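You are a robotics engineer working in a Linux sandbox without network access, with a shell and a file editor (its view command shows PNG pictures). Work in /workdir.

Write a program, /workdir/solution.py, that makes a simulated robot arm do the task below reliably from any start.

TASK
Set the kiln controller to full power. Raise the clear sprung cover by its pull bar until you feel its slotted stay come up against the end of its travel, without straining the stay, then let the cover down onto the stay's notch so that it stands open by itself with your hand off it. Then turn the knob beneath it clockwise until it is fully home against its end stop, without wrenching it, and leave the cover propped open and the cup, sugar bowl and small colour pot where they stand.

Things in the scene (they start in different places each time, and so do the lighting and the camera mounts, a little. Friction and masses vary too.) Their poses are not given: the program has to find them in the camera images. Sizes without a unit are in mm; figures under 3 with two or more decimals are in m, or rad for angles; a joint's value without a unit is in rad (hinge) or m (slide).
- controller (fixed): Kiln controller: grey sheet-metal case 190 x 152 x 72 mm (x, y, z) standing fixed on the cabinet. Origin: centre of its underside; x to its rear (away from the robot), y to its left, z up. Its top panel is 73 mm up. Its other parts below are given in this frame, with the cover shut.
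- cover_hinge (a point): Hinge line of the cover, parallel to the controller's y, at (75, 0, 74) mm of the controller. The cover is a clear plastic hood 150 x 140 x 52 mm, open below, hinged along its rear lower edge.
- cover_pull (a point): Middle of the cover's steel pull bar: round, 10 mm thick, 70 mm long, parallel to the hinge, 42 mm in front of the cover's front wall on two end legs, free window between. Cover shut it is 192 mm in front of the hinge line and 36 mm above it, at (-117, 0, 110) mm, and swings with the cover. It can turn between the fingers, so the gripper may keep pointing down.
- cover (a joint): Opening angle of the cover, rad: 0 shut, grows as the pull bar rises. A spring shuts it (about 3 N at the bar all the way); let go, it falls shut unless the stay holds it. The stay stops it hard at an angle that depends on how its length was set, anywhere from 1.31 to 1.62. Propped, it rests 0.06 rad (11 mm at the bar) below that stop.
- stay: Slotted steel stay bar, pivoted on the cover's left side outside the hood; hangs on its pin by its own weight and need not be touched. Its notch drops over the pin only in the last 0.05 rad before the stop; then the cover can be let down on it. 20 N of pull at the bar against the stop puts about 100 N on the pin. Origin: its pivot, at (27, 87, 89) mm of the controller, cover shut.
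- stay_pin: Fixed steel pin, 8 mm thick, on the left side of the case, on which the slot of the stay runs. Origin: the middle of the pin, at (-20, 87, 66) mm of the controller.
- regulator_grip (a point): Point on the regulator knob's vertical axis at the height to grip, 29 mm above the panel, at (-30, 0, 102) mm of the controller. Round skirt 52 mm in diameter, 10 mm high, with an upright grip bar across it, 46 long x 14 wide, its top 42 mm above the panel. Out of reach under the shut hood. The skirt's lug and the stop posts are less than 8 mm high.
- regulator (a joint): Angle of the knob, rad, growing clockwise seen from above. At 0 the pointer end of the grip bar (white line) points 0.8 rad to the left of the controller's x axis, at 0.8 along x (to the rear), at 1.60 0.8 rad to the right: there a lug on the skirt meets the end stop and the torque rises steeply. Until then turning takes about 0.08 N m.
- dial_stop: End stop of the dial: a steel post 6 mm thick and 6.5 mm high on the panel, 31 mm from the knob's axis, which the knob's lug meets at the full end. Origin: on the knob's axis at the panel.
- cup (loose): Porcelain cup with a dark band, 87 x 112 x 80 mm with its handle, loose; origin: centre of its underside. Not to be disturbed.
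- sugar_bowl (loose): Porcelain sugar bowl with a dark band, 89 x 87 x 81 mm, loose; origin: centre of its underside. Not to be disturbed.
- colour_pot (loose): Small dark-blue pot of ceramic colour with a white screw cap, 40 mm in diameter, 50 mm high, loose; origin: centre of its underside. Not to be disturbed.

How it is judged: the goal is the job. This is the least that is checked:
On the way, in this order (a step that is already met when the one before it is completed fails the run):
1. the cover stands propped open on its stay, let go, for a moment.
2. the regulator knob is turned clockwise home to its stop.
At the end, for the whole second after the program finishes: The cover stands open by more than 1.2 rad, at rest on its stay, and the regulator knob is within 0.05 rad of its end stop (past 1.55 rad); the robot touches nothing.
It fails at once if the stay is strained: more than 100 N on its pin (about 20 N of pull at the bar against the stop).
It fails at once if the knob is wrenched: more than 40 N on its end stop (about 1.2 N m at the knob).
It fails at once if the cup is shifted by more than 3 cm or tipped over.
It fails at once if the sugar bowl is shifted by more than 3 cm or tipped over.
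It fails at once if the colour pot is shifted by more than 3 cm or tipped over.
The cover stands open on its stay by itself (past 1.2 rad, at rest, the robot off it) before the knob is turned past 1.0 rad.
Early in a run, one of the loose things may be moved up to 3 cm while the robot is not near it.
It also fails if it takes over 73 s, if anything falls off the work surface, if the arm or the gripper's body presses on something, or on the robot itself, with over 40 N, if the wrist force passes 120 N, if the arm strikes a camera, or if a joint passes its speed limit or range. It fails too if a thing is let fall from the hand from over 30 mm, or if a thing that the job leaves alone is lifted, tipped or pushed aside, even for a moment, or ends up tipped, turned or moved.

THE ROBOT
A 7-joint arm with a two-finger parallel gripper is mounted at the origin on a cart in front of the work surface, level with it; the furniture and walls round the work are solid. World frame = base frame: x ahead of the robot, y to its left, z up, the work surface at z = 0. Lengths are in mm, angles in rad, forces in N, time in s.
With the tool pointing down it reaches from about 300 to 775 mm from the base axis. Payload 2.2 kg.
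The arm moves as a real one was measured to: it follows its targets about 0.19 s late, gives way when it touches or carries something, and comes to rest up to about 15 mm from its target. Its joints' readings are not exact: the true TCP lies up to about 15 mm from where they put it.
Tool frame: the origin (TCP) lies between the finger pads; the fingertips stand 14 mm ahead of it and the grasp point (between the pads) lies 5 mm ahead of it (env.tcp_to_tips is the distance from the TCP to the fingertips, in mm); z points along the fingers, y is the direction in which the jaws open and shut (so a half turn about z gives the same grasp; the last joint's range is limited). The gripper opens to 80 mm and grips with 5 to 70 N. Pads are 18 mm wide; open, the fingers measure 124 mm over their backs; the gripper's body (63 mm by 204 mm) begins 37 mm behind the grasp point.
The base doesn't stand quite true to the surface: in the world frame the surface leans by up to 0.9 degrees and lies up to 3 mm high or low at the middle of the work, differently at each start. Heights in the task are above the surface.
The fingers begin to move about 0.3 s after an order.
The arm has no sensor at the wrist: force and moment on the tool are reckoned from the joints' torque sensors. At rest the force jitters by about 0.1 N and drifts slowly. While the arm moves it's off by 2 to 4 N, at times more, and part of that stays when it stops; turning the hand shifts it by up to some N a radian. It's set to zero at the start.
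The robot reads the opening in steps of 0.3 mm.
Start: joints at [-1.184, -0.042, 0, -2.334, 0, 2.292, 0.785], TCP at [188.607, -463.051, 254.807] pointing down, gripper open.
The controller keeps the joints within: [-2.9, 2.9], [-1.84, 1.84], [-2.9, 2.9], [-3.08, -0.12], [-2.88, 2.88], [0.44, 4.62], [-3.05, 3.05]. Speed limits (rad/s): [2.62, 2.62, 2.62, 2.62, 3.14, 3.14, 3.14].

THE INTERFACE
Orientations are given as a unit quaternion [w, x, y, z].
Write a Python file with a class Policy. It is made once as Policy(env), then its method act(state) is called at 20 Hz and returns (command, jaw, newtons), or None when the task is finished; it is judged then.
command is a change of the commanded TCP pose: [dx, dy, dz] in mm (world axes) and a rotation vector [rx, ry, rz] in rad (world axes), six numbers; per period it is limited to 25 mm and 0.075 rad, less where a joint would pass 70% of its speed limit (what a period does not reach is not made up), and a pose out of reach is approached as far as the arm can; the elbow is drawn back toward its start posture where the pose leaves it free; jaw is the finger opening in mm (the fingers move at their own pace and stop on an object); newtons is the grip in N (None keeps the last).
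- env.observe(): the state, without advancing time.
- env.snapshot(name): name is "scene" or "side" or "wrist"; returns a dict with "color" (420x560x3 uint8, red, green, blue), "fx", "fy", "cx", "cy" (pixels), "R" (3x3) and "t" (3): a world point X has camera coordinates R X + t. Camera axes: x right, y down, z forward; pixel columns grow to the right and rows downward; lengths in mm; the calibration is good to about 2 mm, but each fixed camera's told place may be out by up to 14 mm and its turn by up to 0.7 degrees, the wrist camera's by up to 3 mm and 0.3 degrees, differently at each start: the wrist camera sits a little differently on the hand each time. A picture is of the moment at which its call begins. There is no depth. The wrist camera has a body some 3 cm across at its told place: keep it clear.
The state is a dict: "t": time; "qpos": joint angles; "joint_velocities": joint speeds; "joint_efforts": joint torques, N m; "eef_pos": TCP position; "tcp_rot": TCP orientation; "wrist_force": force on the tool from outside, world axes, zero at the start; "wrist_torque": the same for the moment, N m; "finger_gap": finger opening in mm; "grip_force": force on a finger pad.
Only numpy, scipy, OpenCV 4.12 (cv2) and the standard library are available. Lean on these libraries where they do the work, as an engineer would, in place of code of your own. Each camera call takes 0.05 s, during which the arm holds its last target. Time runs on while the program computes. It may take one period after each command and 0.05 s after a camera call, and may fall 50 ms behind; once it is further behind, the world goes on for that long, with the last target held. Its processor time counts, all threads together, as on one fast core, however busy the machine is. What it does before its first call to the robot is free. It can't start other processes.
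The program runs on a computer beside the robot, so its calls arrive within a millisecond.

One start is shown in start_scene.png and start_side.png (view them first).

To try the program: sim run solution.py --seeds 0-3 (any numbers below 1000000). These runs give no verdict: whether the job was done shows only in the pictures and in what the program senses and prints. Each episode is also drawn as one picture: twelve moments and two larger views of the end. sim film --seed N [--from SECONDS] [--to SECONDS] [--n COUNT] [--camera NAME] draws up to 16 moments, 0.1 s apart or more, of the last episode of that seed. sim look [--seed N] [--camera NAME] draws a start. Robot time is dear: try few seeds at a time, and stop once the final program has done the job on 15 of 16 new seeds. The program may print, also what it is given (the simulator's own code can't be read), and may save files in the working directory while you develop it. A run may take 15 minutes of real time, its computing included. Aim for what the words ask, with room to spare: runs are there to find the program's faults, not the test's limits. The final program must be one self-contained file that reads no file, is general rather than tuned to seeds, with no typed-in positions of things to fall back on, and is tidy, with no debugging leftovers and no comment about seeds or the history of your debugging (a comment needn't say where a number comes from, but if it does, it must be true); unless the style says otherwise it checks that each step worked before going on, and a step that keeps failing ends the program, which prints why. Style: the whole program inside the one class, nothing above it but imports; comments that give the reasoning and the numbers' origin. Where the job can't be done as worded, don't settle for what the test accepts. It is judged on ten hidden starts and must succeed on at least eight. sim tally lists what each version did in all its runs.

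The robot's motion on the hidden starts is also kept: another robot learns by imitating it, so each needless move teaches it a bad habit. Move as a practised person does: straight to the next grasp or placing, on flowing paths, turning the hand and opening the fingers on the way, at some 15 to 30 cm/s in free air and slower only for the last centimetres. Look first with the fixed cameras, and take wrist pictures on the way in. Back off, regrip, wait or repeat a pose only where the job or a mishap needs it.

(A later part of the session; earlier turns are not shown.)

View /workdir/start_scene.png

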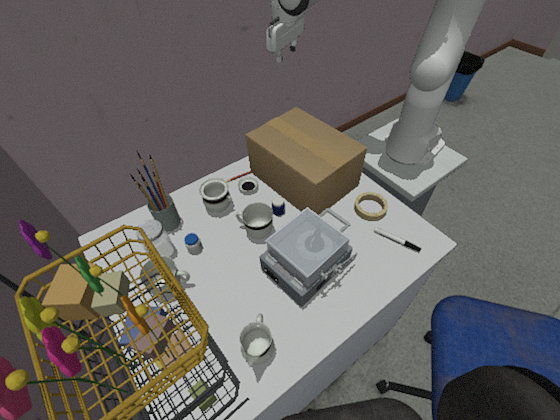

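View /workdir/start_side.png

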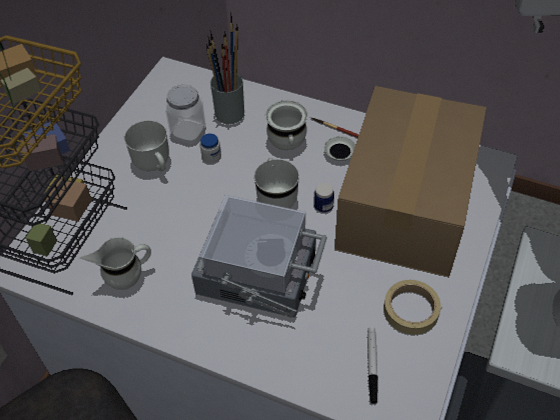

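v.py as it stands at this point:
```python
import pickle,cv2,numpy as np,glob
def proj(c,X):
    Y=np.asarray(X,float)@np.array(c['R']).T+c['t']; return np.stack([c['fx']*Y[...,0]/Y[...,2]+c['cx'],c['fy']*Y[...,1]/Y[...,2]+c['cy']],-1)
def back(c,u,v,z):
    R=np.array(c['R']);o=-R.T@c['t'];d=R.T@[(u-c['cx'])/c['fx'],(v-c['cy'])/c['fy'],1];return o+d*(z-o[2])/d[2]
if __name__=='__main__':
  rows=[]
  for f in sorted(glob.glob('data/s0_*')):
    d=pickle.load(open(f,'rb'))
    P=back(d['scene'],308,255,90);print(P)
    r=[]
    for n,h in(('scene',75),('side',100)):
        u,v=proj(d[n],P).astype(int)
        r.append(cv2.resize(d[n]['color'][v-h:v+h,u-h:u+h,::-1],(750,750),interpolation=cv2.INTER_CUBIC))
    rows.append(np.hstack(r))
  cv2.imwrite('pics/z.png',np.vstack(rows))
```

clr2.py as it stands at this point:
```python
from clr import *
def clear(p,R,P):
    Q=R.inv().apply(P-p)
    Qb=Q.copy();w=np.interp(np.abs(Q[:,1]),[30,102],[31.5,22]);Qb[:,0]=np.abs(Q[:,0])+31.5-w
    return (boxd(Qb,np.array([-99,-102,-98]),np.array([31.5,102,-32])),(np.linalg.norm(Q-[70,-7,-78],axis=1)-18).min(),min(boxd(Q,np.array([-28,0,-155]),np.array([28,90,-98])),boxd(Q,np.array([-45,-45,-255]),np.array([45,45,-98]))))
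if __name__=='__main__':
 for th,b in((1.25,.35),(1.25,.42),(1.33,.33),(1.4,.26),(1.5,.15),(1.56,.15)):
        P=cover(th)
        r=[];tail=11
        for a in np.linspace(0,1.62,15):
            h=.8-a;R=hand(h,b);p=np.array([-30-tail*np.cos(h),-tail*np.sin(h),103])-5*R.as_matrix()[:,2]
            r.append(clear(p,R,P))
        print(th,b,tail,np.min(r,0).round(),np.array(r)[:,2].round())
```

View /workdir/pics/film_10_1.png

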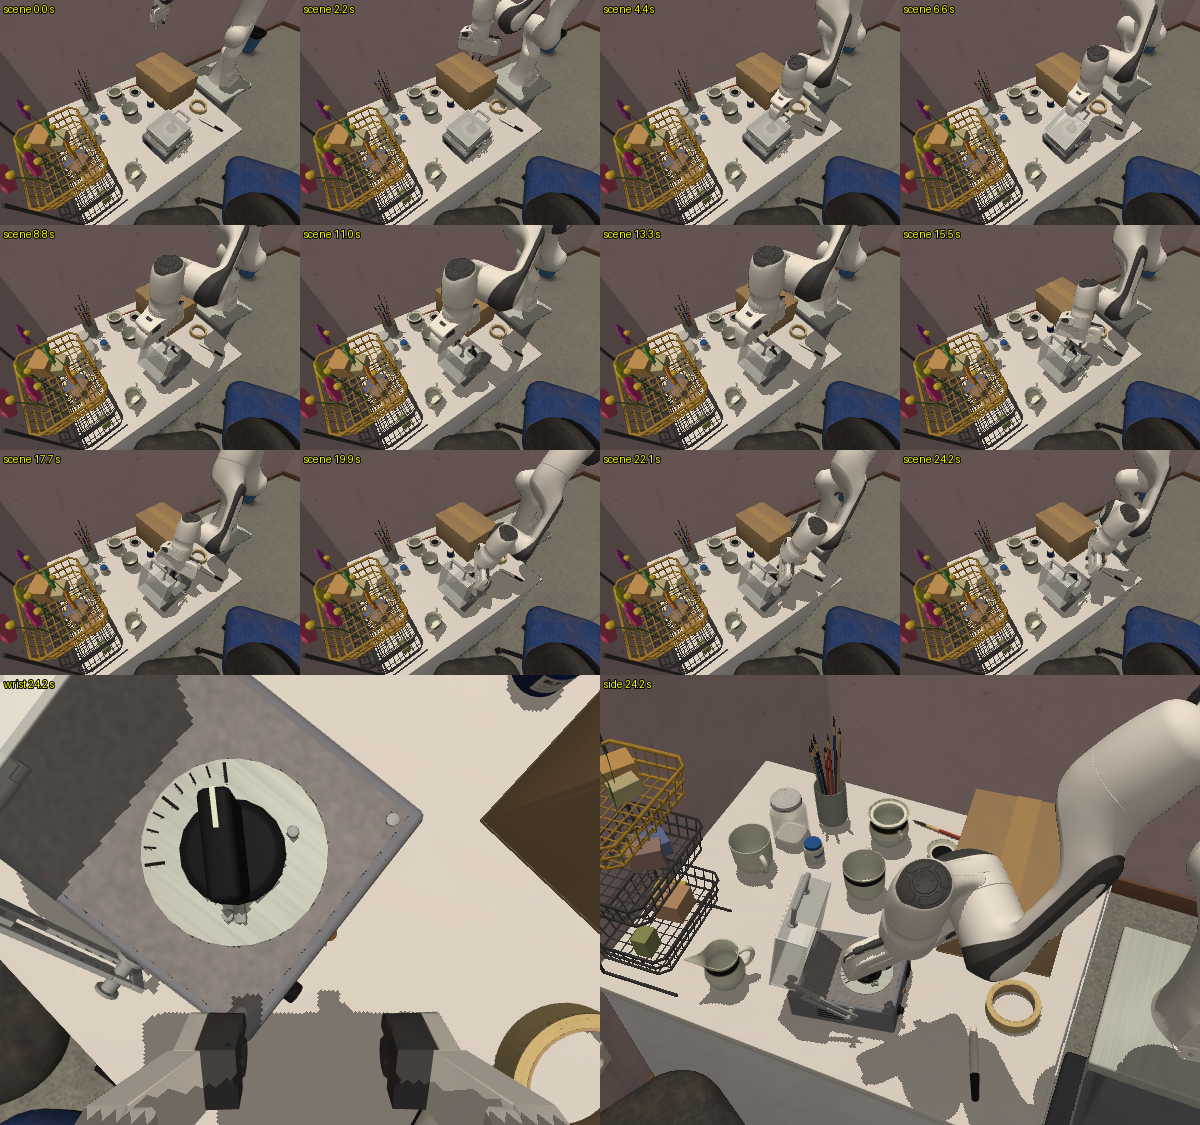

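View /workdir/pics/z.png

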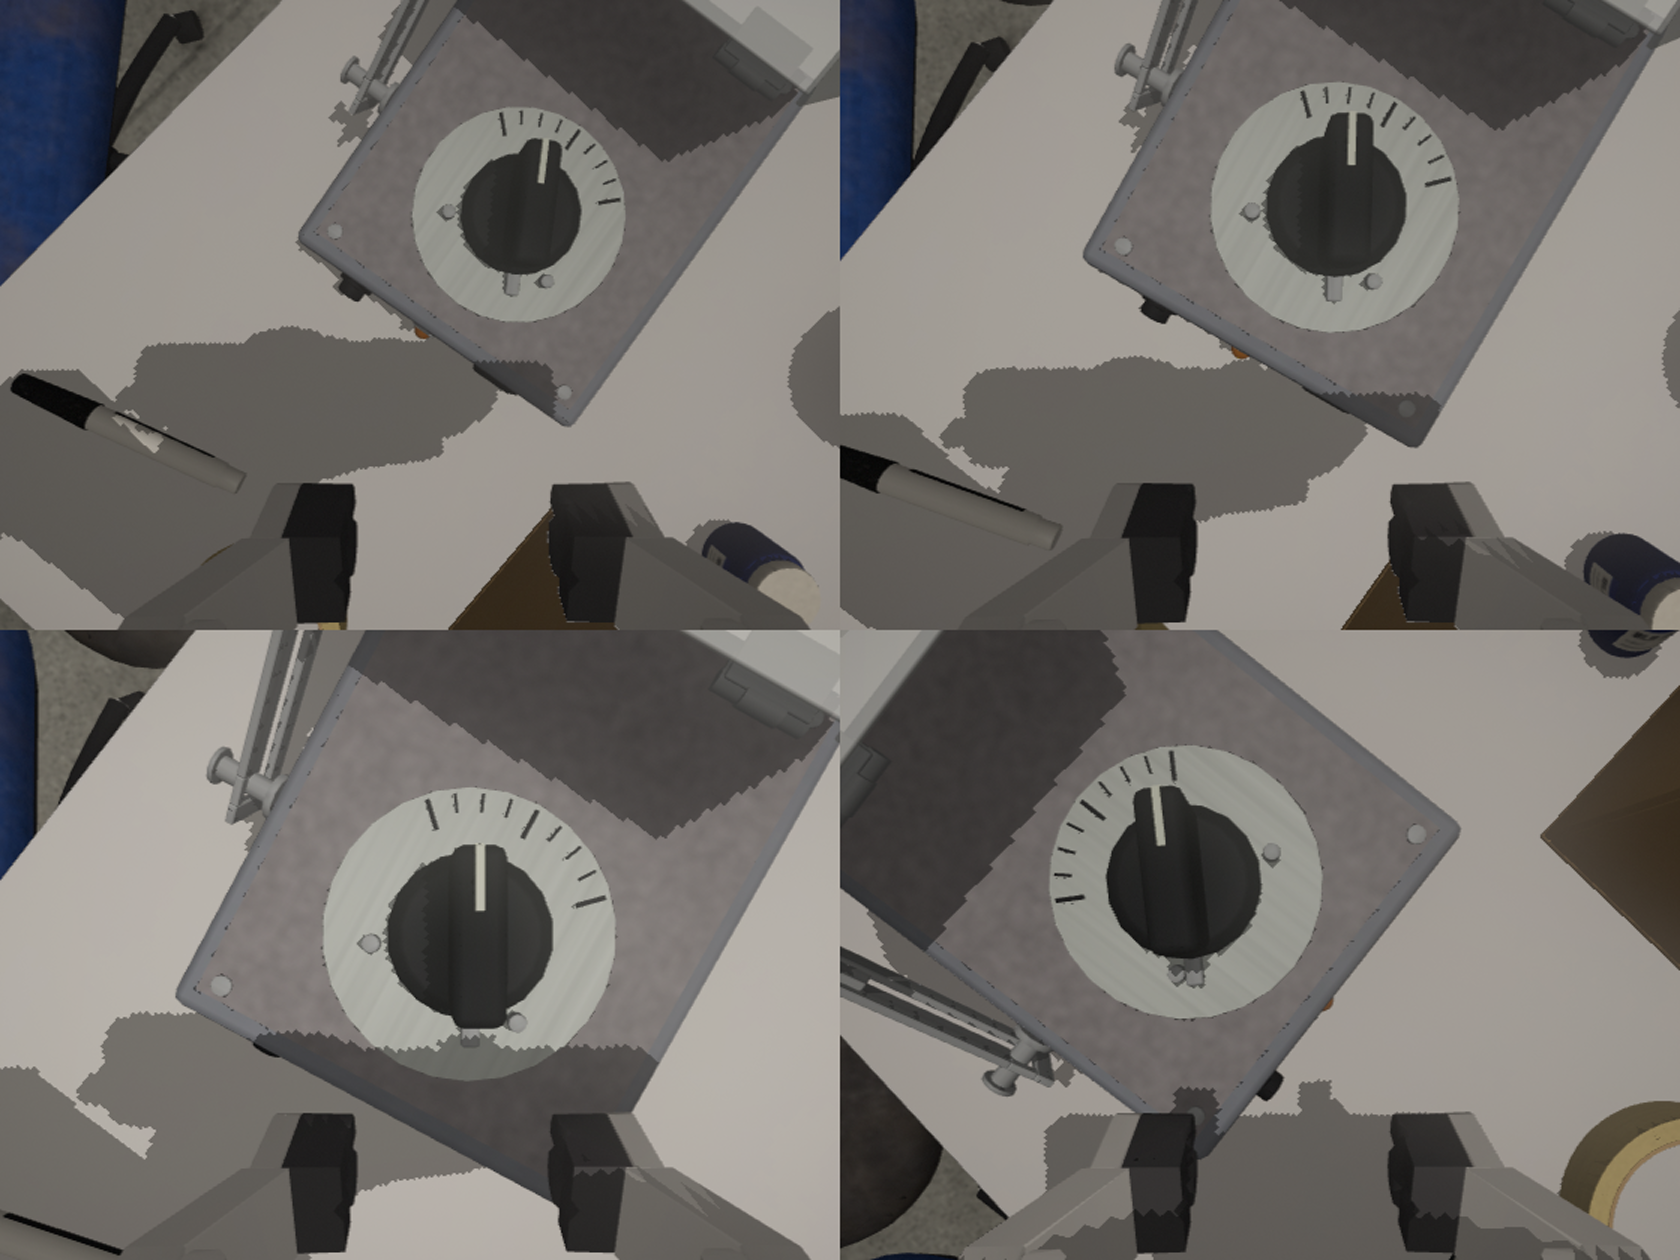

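```bash
cd /workdir; cat > a2.py <<'E'
import pickle,glob,sys,numpy as np,cv2
from scipy.spatial.transform import Rotation as Rot
from v import proj
np.set_printoptions(precision=2,suppress=True,linewidth=220,floatmode='fixed')
log,pics=pickle.load(open(sorted(glob.glob('data/r_*'))[-1],'rb'))
def tf(l):
    R=Rot.from_quat(l['tcp_rot'],scalar_first=True).inv();return np.r_[R.apply(l['wrist_force']),R.apply(l['wrist_torque'])]
for a,b,k in((9.5,10.7,2),(18.5,21.1,1)):
  for l in [l for l in log if a<=l['t']<=b][::k]:print('%.2f'%l['t'],tf(l),np.array(l['note'][2:]),l['qpos'] if k==1 and round(l['t']*20)%20==0 else '')
D=np.diff([tf(l) for l in log if 8<l['t']<9.7],axis=0);print(D.std(0));print(np.linalg.lstsq(D[:,:3],D[:,3:],rcond=None)[0].T*1000)
print([l['qpos'] for l in log if abs(l['t']-17)<.01])
ims=[]
for f in sorted(glob.glob('data/s0_*')):
    d=pickle.load(open(f,'rb'));c=d['wrist'];st=d['state'];R=Rot.from_quat(st['tcp_rot'],scalar_first=True)
    im=cv2.resize(c['color'][300:,:,::-1],None,fx=2.5,fy=2.5)[:200]
    for y in(-40.3,40.3):
      for x,z in((9,13.6),(9,5),(-9,13.6)):
        u,v=proj(c,st['eef_pos']+R.apply([x,y,z]));cv2.circle(im,(int(u*2.5),int((v-300)*2.5)),2,(0,0,255),-1)
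    ims.append(im)
cv2.imwrite('pics/z.png',np.vstack(ims))
E
python3 a2.py; sim film --seed 1 --from 5.6 --to 12.8 --n 6 --camera wrist
```

View /workdir/pics/z.png

```text
9.50 [ 6.22 -6.03 -4.71  1.02  0.05 -0.42] [1.39] 
9.60 [ 7.76 -6.10 -4.64  0.96  0.07 -0.47] [1.41] 
9.70 [ 7.71 -5.85 -4.33  0.94  0.11 -0.44] [1.42] 
9.80 [ 6.70 -9.69 -5.46  1.31  0.05 -0.64] [1.43] 
9.90 [  7.40 -10.52  -4.20   1.55  -0.04  -0.63] [1.43] 
10.00 [  6.45 -10.75  -3.88   1.75  -0.11  -0.56] [1.43] 
10.10 [  6.21 -11.08  -5.17   1.93  -0.03  -0.49] [1.44] 
10.20 [  6.27 -10.84  -5.35   2.12  -0.06  -0.39] [1.44] 
10.30 [  6.26 -12.72  -4.96   2.37  -0.11  -0.47] [1.44] 
10.40 [  5.89 -14.16  -6.08   2.58  -0.07  -0.49] [1.45] 
10.50 [  6.50 -11.94  -7.59   2.31  -0.13  -0.43] [1.45] 
10.60 [ 6.61 -8.41 -4.69  1.62 -0.22 -0.37] [1.44] 
10.70 [ 6.22 -7.26 -4.36  1.23 -0.19 -0.39] [1.43] 
18.50 [ 0.31 -2.86 -3.03 -0.32 -0.32 -0.43] [1.28] 
18.55 [ 1.04 -1.88 -2.60 -0.35 -0.37 -0.37] [1.31] 
18.60 [ 0.75 -2.22 -3.01 -0.35 -0.35 -0.40] [1.34] 
18.65 [ 1.33 -2.27 -3.32 -0.36 -0.33 -0.42] [1.36] 
18.70 [ 0.06 -2.64 -3.42 -0.35 -0.39 -0.42] [1.39] 
18.75 [ 0.75 -1.85 -2.67 -0.36 -0.45 -0.38] [1.41] 
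18.80 [ 0.75 -2.52 -2.66 -0.35 -0.45 -0.45] [1.42] 
18.85 [ 0.79 -1.39 -3.68 -0.41 -0.38 -0.34] [1.44] 
18.90 [ 0.33 -0.85 -3.89 -0.42 -0.39 -0.30] [1.45] 
18.95 [ 0.67 -0.58 -3.28 -0.43 -0.43 -0.28] [1.46] 
19.00 [ 0.44 -1.43 -3.24 -0.38 -0.36 -0.33] [1.47] [ 0.99  0.49 -0.62 -2.25  0.13  2.86  1.63]
19.05 [ 0.12 -1.12 -2.34 -0.39 -0.44 -0.30] [1.48] 
19.10 [ 0.27 -1.39 -2.88 -0.39 -0.35 -0.33] [1.49] 
19.15 [-0.24 -0.93 -3.50 -0.41 -0.30 -0.28] [1.50] 
19.20 [ 0.51 -1.48 -3.68 -0.41 -0.24 -0.35] [1.51] 
19.25 [ 0.67 -1.60 -3.16 -0.39 -0.25 -0.36] [1.51] 
19.30 [ 0.69 -1.85 -1.89 -0.37 -0.32 -0.38] [1.52] 
19.35 [ 1.36 -2.30 -2.01 -0.35 -0.26 -0.42] [1.53] 
19.40 [ 1.81 -1.27 -1.66 -0.38 -0.25 -0.35] [1.54] 
19.45 [ 1.29 -0.37 -2.19 -0.41 -0.19 -0.26] [1.54] 
19.50 [ 1.21 -0.42 -3.14 -0.44 -0.14 -0.25] [1.55] 
19.55 [ 0.92 -1.25 -1.92 -0.33 -0.25 -0.30] [1.56] 
19.60 [ 0.36 -1.23 -2.58 -0.33 -0.25 -0.28] [1.57] 
19.65 [-0.47 -1.47 -2.93 -0.29 -0.26 -0.28] [1.57] 
19.70 [-0.79 -0.21 -2.78 -0.30 -0.30 -0.16] [1.58] 
19.75 [-0.44 -0.55 -1.36 -0.22 -0.42 -0.18] [1.59] 
19.80 [ 0.03 -1.31 -1.34 -0.17 -0.44 -0.24] [1.60] 
19.85 [ 0.22 -0.78 -1.04 -0.19 -0.47 -0.29] [1.60] 
19.90 [-0.06 -1.37 -1.16 -0.11 -0.49 -0.40] [1.61] 
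19.95 [-0.31 -1.44 -1.90 -0.09 -0.49 -0.44] [1.62] 
20.00 [-0.59 -1.60 -1.43 -0.05 -0.52 -0.47] [1.62] [ 0.99  0.50 -0.62 -2.22  0.02  2.80  1.87]
20.05 [-1.05 -0.37 -1.63 -0.10 -0.53 -0.40] [1.63] 
20.10 [-1.59 -0.40 -2.80 -0.21 -0.57 -0.46] [1.64] 
20.15 [-1.36 -0.33 -4.02 -0.31 -0.56 -0.52] [1.64] 
20.20 [-0.63  0.30 -5.33 -0.40 -0.27 -0.44] [1.65] 
20.25 [-1.53  1.00 -4.30 -0.40 -0.58 -0.41] [1.66] 
20.30 [-1.80  1.07 -4.56 -0.44 -0.69 -0.44] [1.66] 
20.35 [-2.39  0.98 -5.50 -0.52 -0.67 -0.48] [1.67] 
20.40 [-1.79  1.03 -6.25 -0.59 -0.64 -0.54] [1.68] 
20.45 [-0.88  1.96 -6.73 -0.68 -0.64 -0.52] [1.69] 
20.50 [-0.78  2.78 -7.89 -0.78 -0.57 -0.49] [1.69] 
20.55 [ 0.03  2.50 -8.76 -0.82 -0.48 -0.55] [1.70] 
20.60 [-0.06  3.71 -9.09 -0.88 -0.45 -0.47] [1.70] 
20.65 [ 0.74  4.90 -9.56 -1.17 -0.40 -0.41] [1.70] 
20.70 [ -0.36   5.19 -10.71  -1.17  -0.38  -0.38] [1.70] 
20.75 [ -1.57   5.19 -10.34  -1.12  -0.53  -0.29] [1.70] 
20.80 [-1.19  4.66 -9.60 -1.05 -0.59 -0.29] [1.70] 
20.85 [-1.94  4.37 -8.44 -0.96 -0.70 -0.25] [1.70] 
20.90 [-0.38 -1.27 -0.61  0.03 -0.44 -0.07] [1.70] 
20.95 [-0.98 -2.35 -1.68  0.08 -0.35 -0.15] [1.70] 
21.00 [-0.37 -2.89 -1.57  0.08 -0.36 -0.20] [1.70] [ 0.92  0.49 -0.56 -2.20 -0.08  2.76  2.02]
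21.05 [-0.27 -1.99 -1.53  0.07 -0.35 -0.13] [1.70] 
21.10 [ 0.22 -1.87 -1.28  0.07 -0.36 -0.14] [1.70] 
[0.81 0.56 0.86 0.06 0.05 0.04]
[[  1.64 -60.99 -22.15]
 [ 14.99  39.31 -41.63]
 [-19.90  63.35  -4.05]]
[array([ 0.19,  0.39,  0.12, -2.29,  0.33,  2.96,  0.10])]
picture: /workdir/pics/part_1_1.png
```

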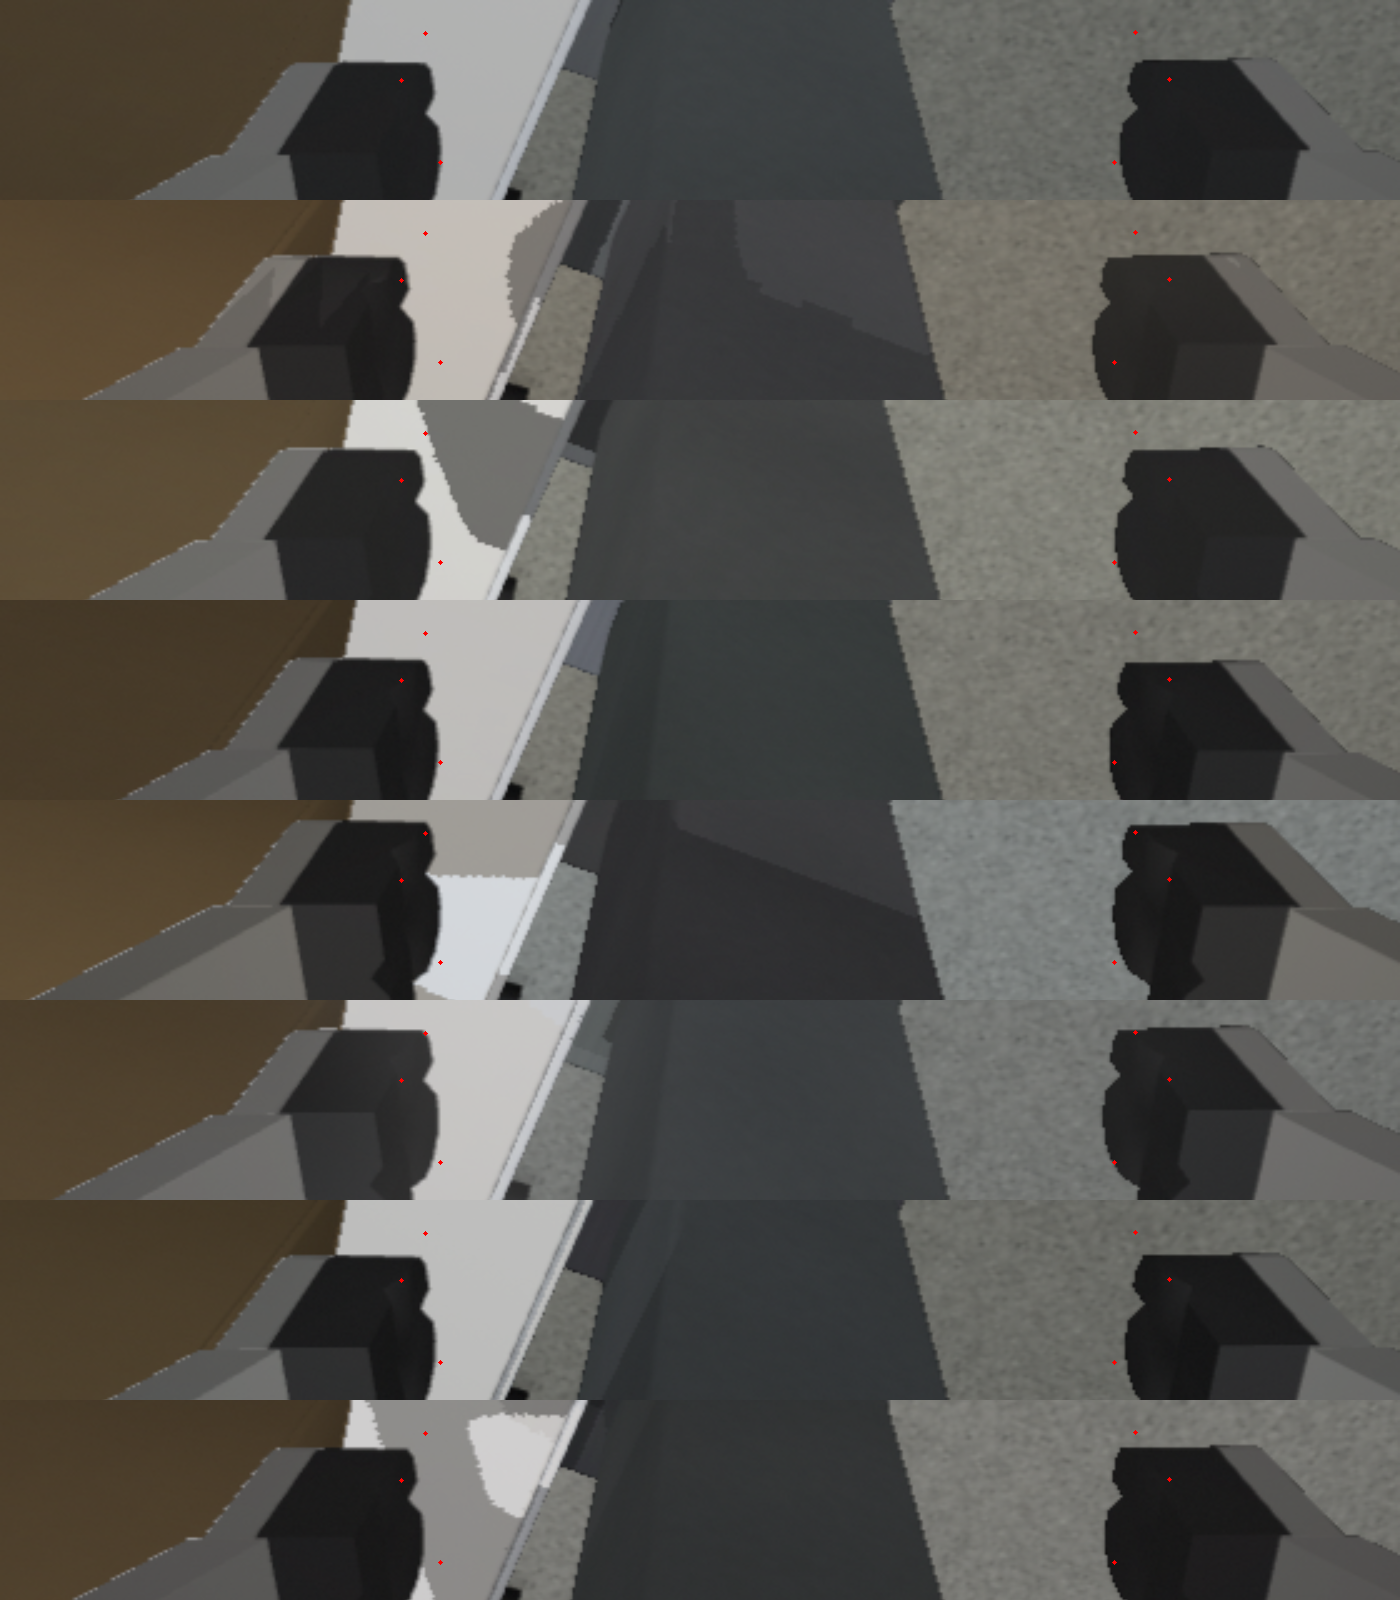

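View /workdir/pics/part_1_1.png

```bash
cd /workdir; cat > path.py <<'E'
from clr2 import *
from scipy.interpolate import BSpline
fl=Rot.from_rotvec([np.pi,0,0])
def run(th,a,rise,back,turn,lag=0):
    P=cover(th);b=np.interp(th,[1.25,1.5],[.38,.15]);h=.8-a
    R0=Rot.from_euler('YZX',[-.2,np.pi/2,np.pi]);R1=hand(h,b)
    p0=np.array([75-195.3*np.cos(th+.185),0,74+195.3*np.sin(th+.185)])+5*R0.apply([0,0,1])
    g=np.array([-30-11*np.cos(h),-11*np.sin(h),103])-5*R1.apply([0,0,1]);out=-R1.apply([0,0,1])
    c=p0-rise*R0.apply([0,0,1]);top=g+out*(c[2]-g[2])/out[2]+[-back,0,0]
    pts=np.array([p0,c,top,g+90*out,g]);path=BSpline(np.r_[0,0,np.linspace(0,1,4),1,1],pts,2)(np.linspace(0,1,300))
    al=np.r_[0,np.cumsum(np.linalg.norm(np.diff(path,axis=0),axis=1))];r=[];fg=[]
    e0,e1=(R0*fl).as_euler('ZYX'),(R1*fl).as_euler('ZYX')
    for p,s in zip(path[::3],al[::3]):
        u=np.clip((s/al[-1]-turn[0])/(turn[1]-turn[0]),0,1);R=Rot.from_euler('ZYX',e0+(e1-e0)*u*u*(3-2*u))*fl
        r.append(clear(p,R,P));Q=R.inv().apply(P-p);Q[:,1]=abs(Q[:,1]);fg.append(boxd(Q,np.array([-10,19,-35]),np.array([10,32,14])))
    return np.min(r,0).round(),round(min(fg)),round(al[-1])
for back,turn in((0,(.1,.6)),(20,(.1,.6)),(35,(.1,.6)),(35,(.1,.7)),(50,(.1,.7))):
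  print(back,turn)
  for th in(1.25,1.4,1.56):
    print('  ',th,[run(th,a,55,back,turn) for a in(0,.5)])
E
python3 path.py
```

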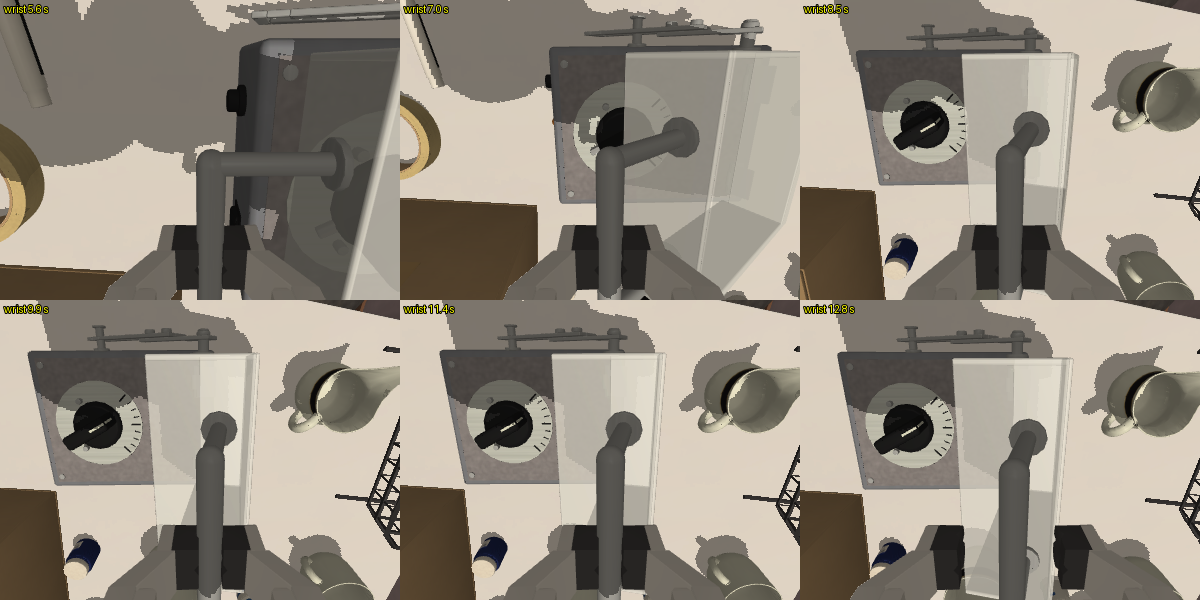

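```text
0 (0.1, 0.6)
   1.25 [(array([12., 30., 15.]), 11, 374), (array([22., 21., 53.]), 10, 383)]
   1.4 [(array([18., 44., 23.]), 11, 370), (array([22., 32., 60.]), 11, 378)]
   1.56 [(array([22., 57., 39.]), 11, 377), (array([22., 47., 74.]), 11, 384)]
20 (0.1, 0.6)
   1.25 [(array([12., 30., 15.]), 11, 390), (array([22., 21., 53.]), 10, 401)]
   1.4 [(array([18., 44., 23.]), 11, 385), (array([22., 32., 60.]), 10, 395)]
   1.56 [(array([22., 57., 39.]), 11, 392), (array([22., 47., 74.]), 10, 400)]
35 (0.1, 0.6)
   1.25 [(array([12., 30., 15.]), 10, 403), (array([22., 21., 53.]), 10, 416)]
   1.4 [(array([18., 44., 23.]), 10, 398), (array([22., 32., 60.]), 10, 408)]
   1.56 [(array([22., 57., 39.]), 10, 404), (array([22., 47., 74.]), 10, 412)]
35 (0.1, 0.7)
   1.25 [(array([12., 30., 15.]), 10, 403), (array([22., 21., 53.]), 10, 416)]
   1.4 [(array([18., 44., 23.]), 10, 398), (array([22., 32., 60.]), 10, 408)]
   1.56 [(array([22., 57., 39.]), 10, 404), (array([22., 47., 74.]), 10, 412)]
50 (0.1, 0.7)
   1.25 [(array([12., 30., 15.]), 10, 417), (array([22., 21., 53.]), 9, 431)]
   1.4 [(array([18., 44., 23.]), 10, 411), (array([22., 32., 60.]), 10, 423)]
   1.56 [(array([22., 57., 39.]), 10, 417), (array([22., 47., 74.]), 10, 426)]
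```

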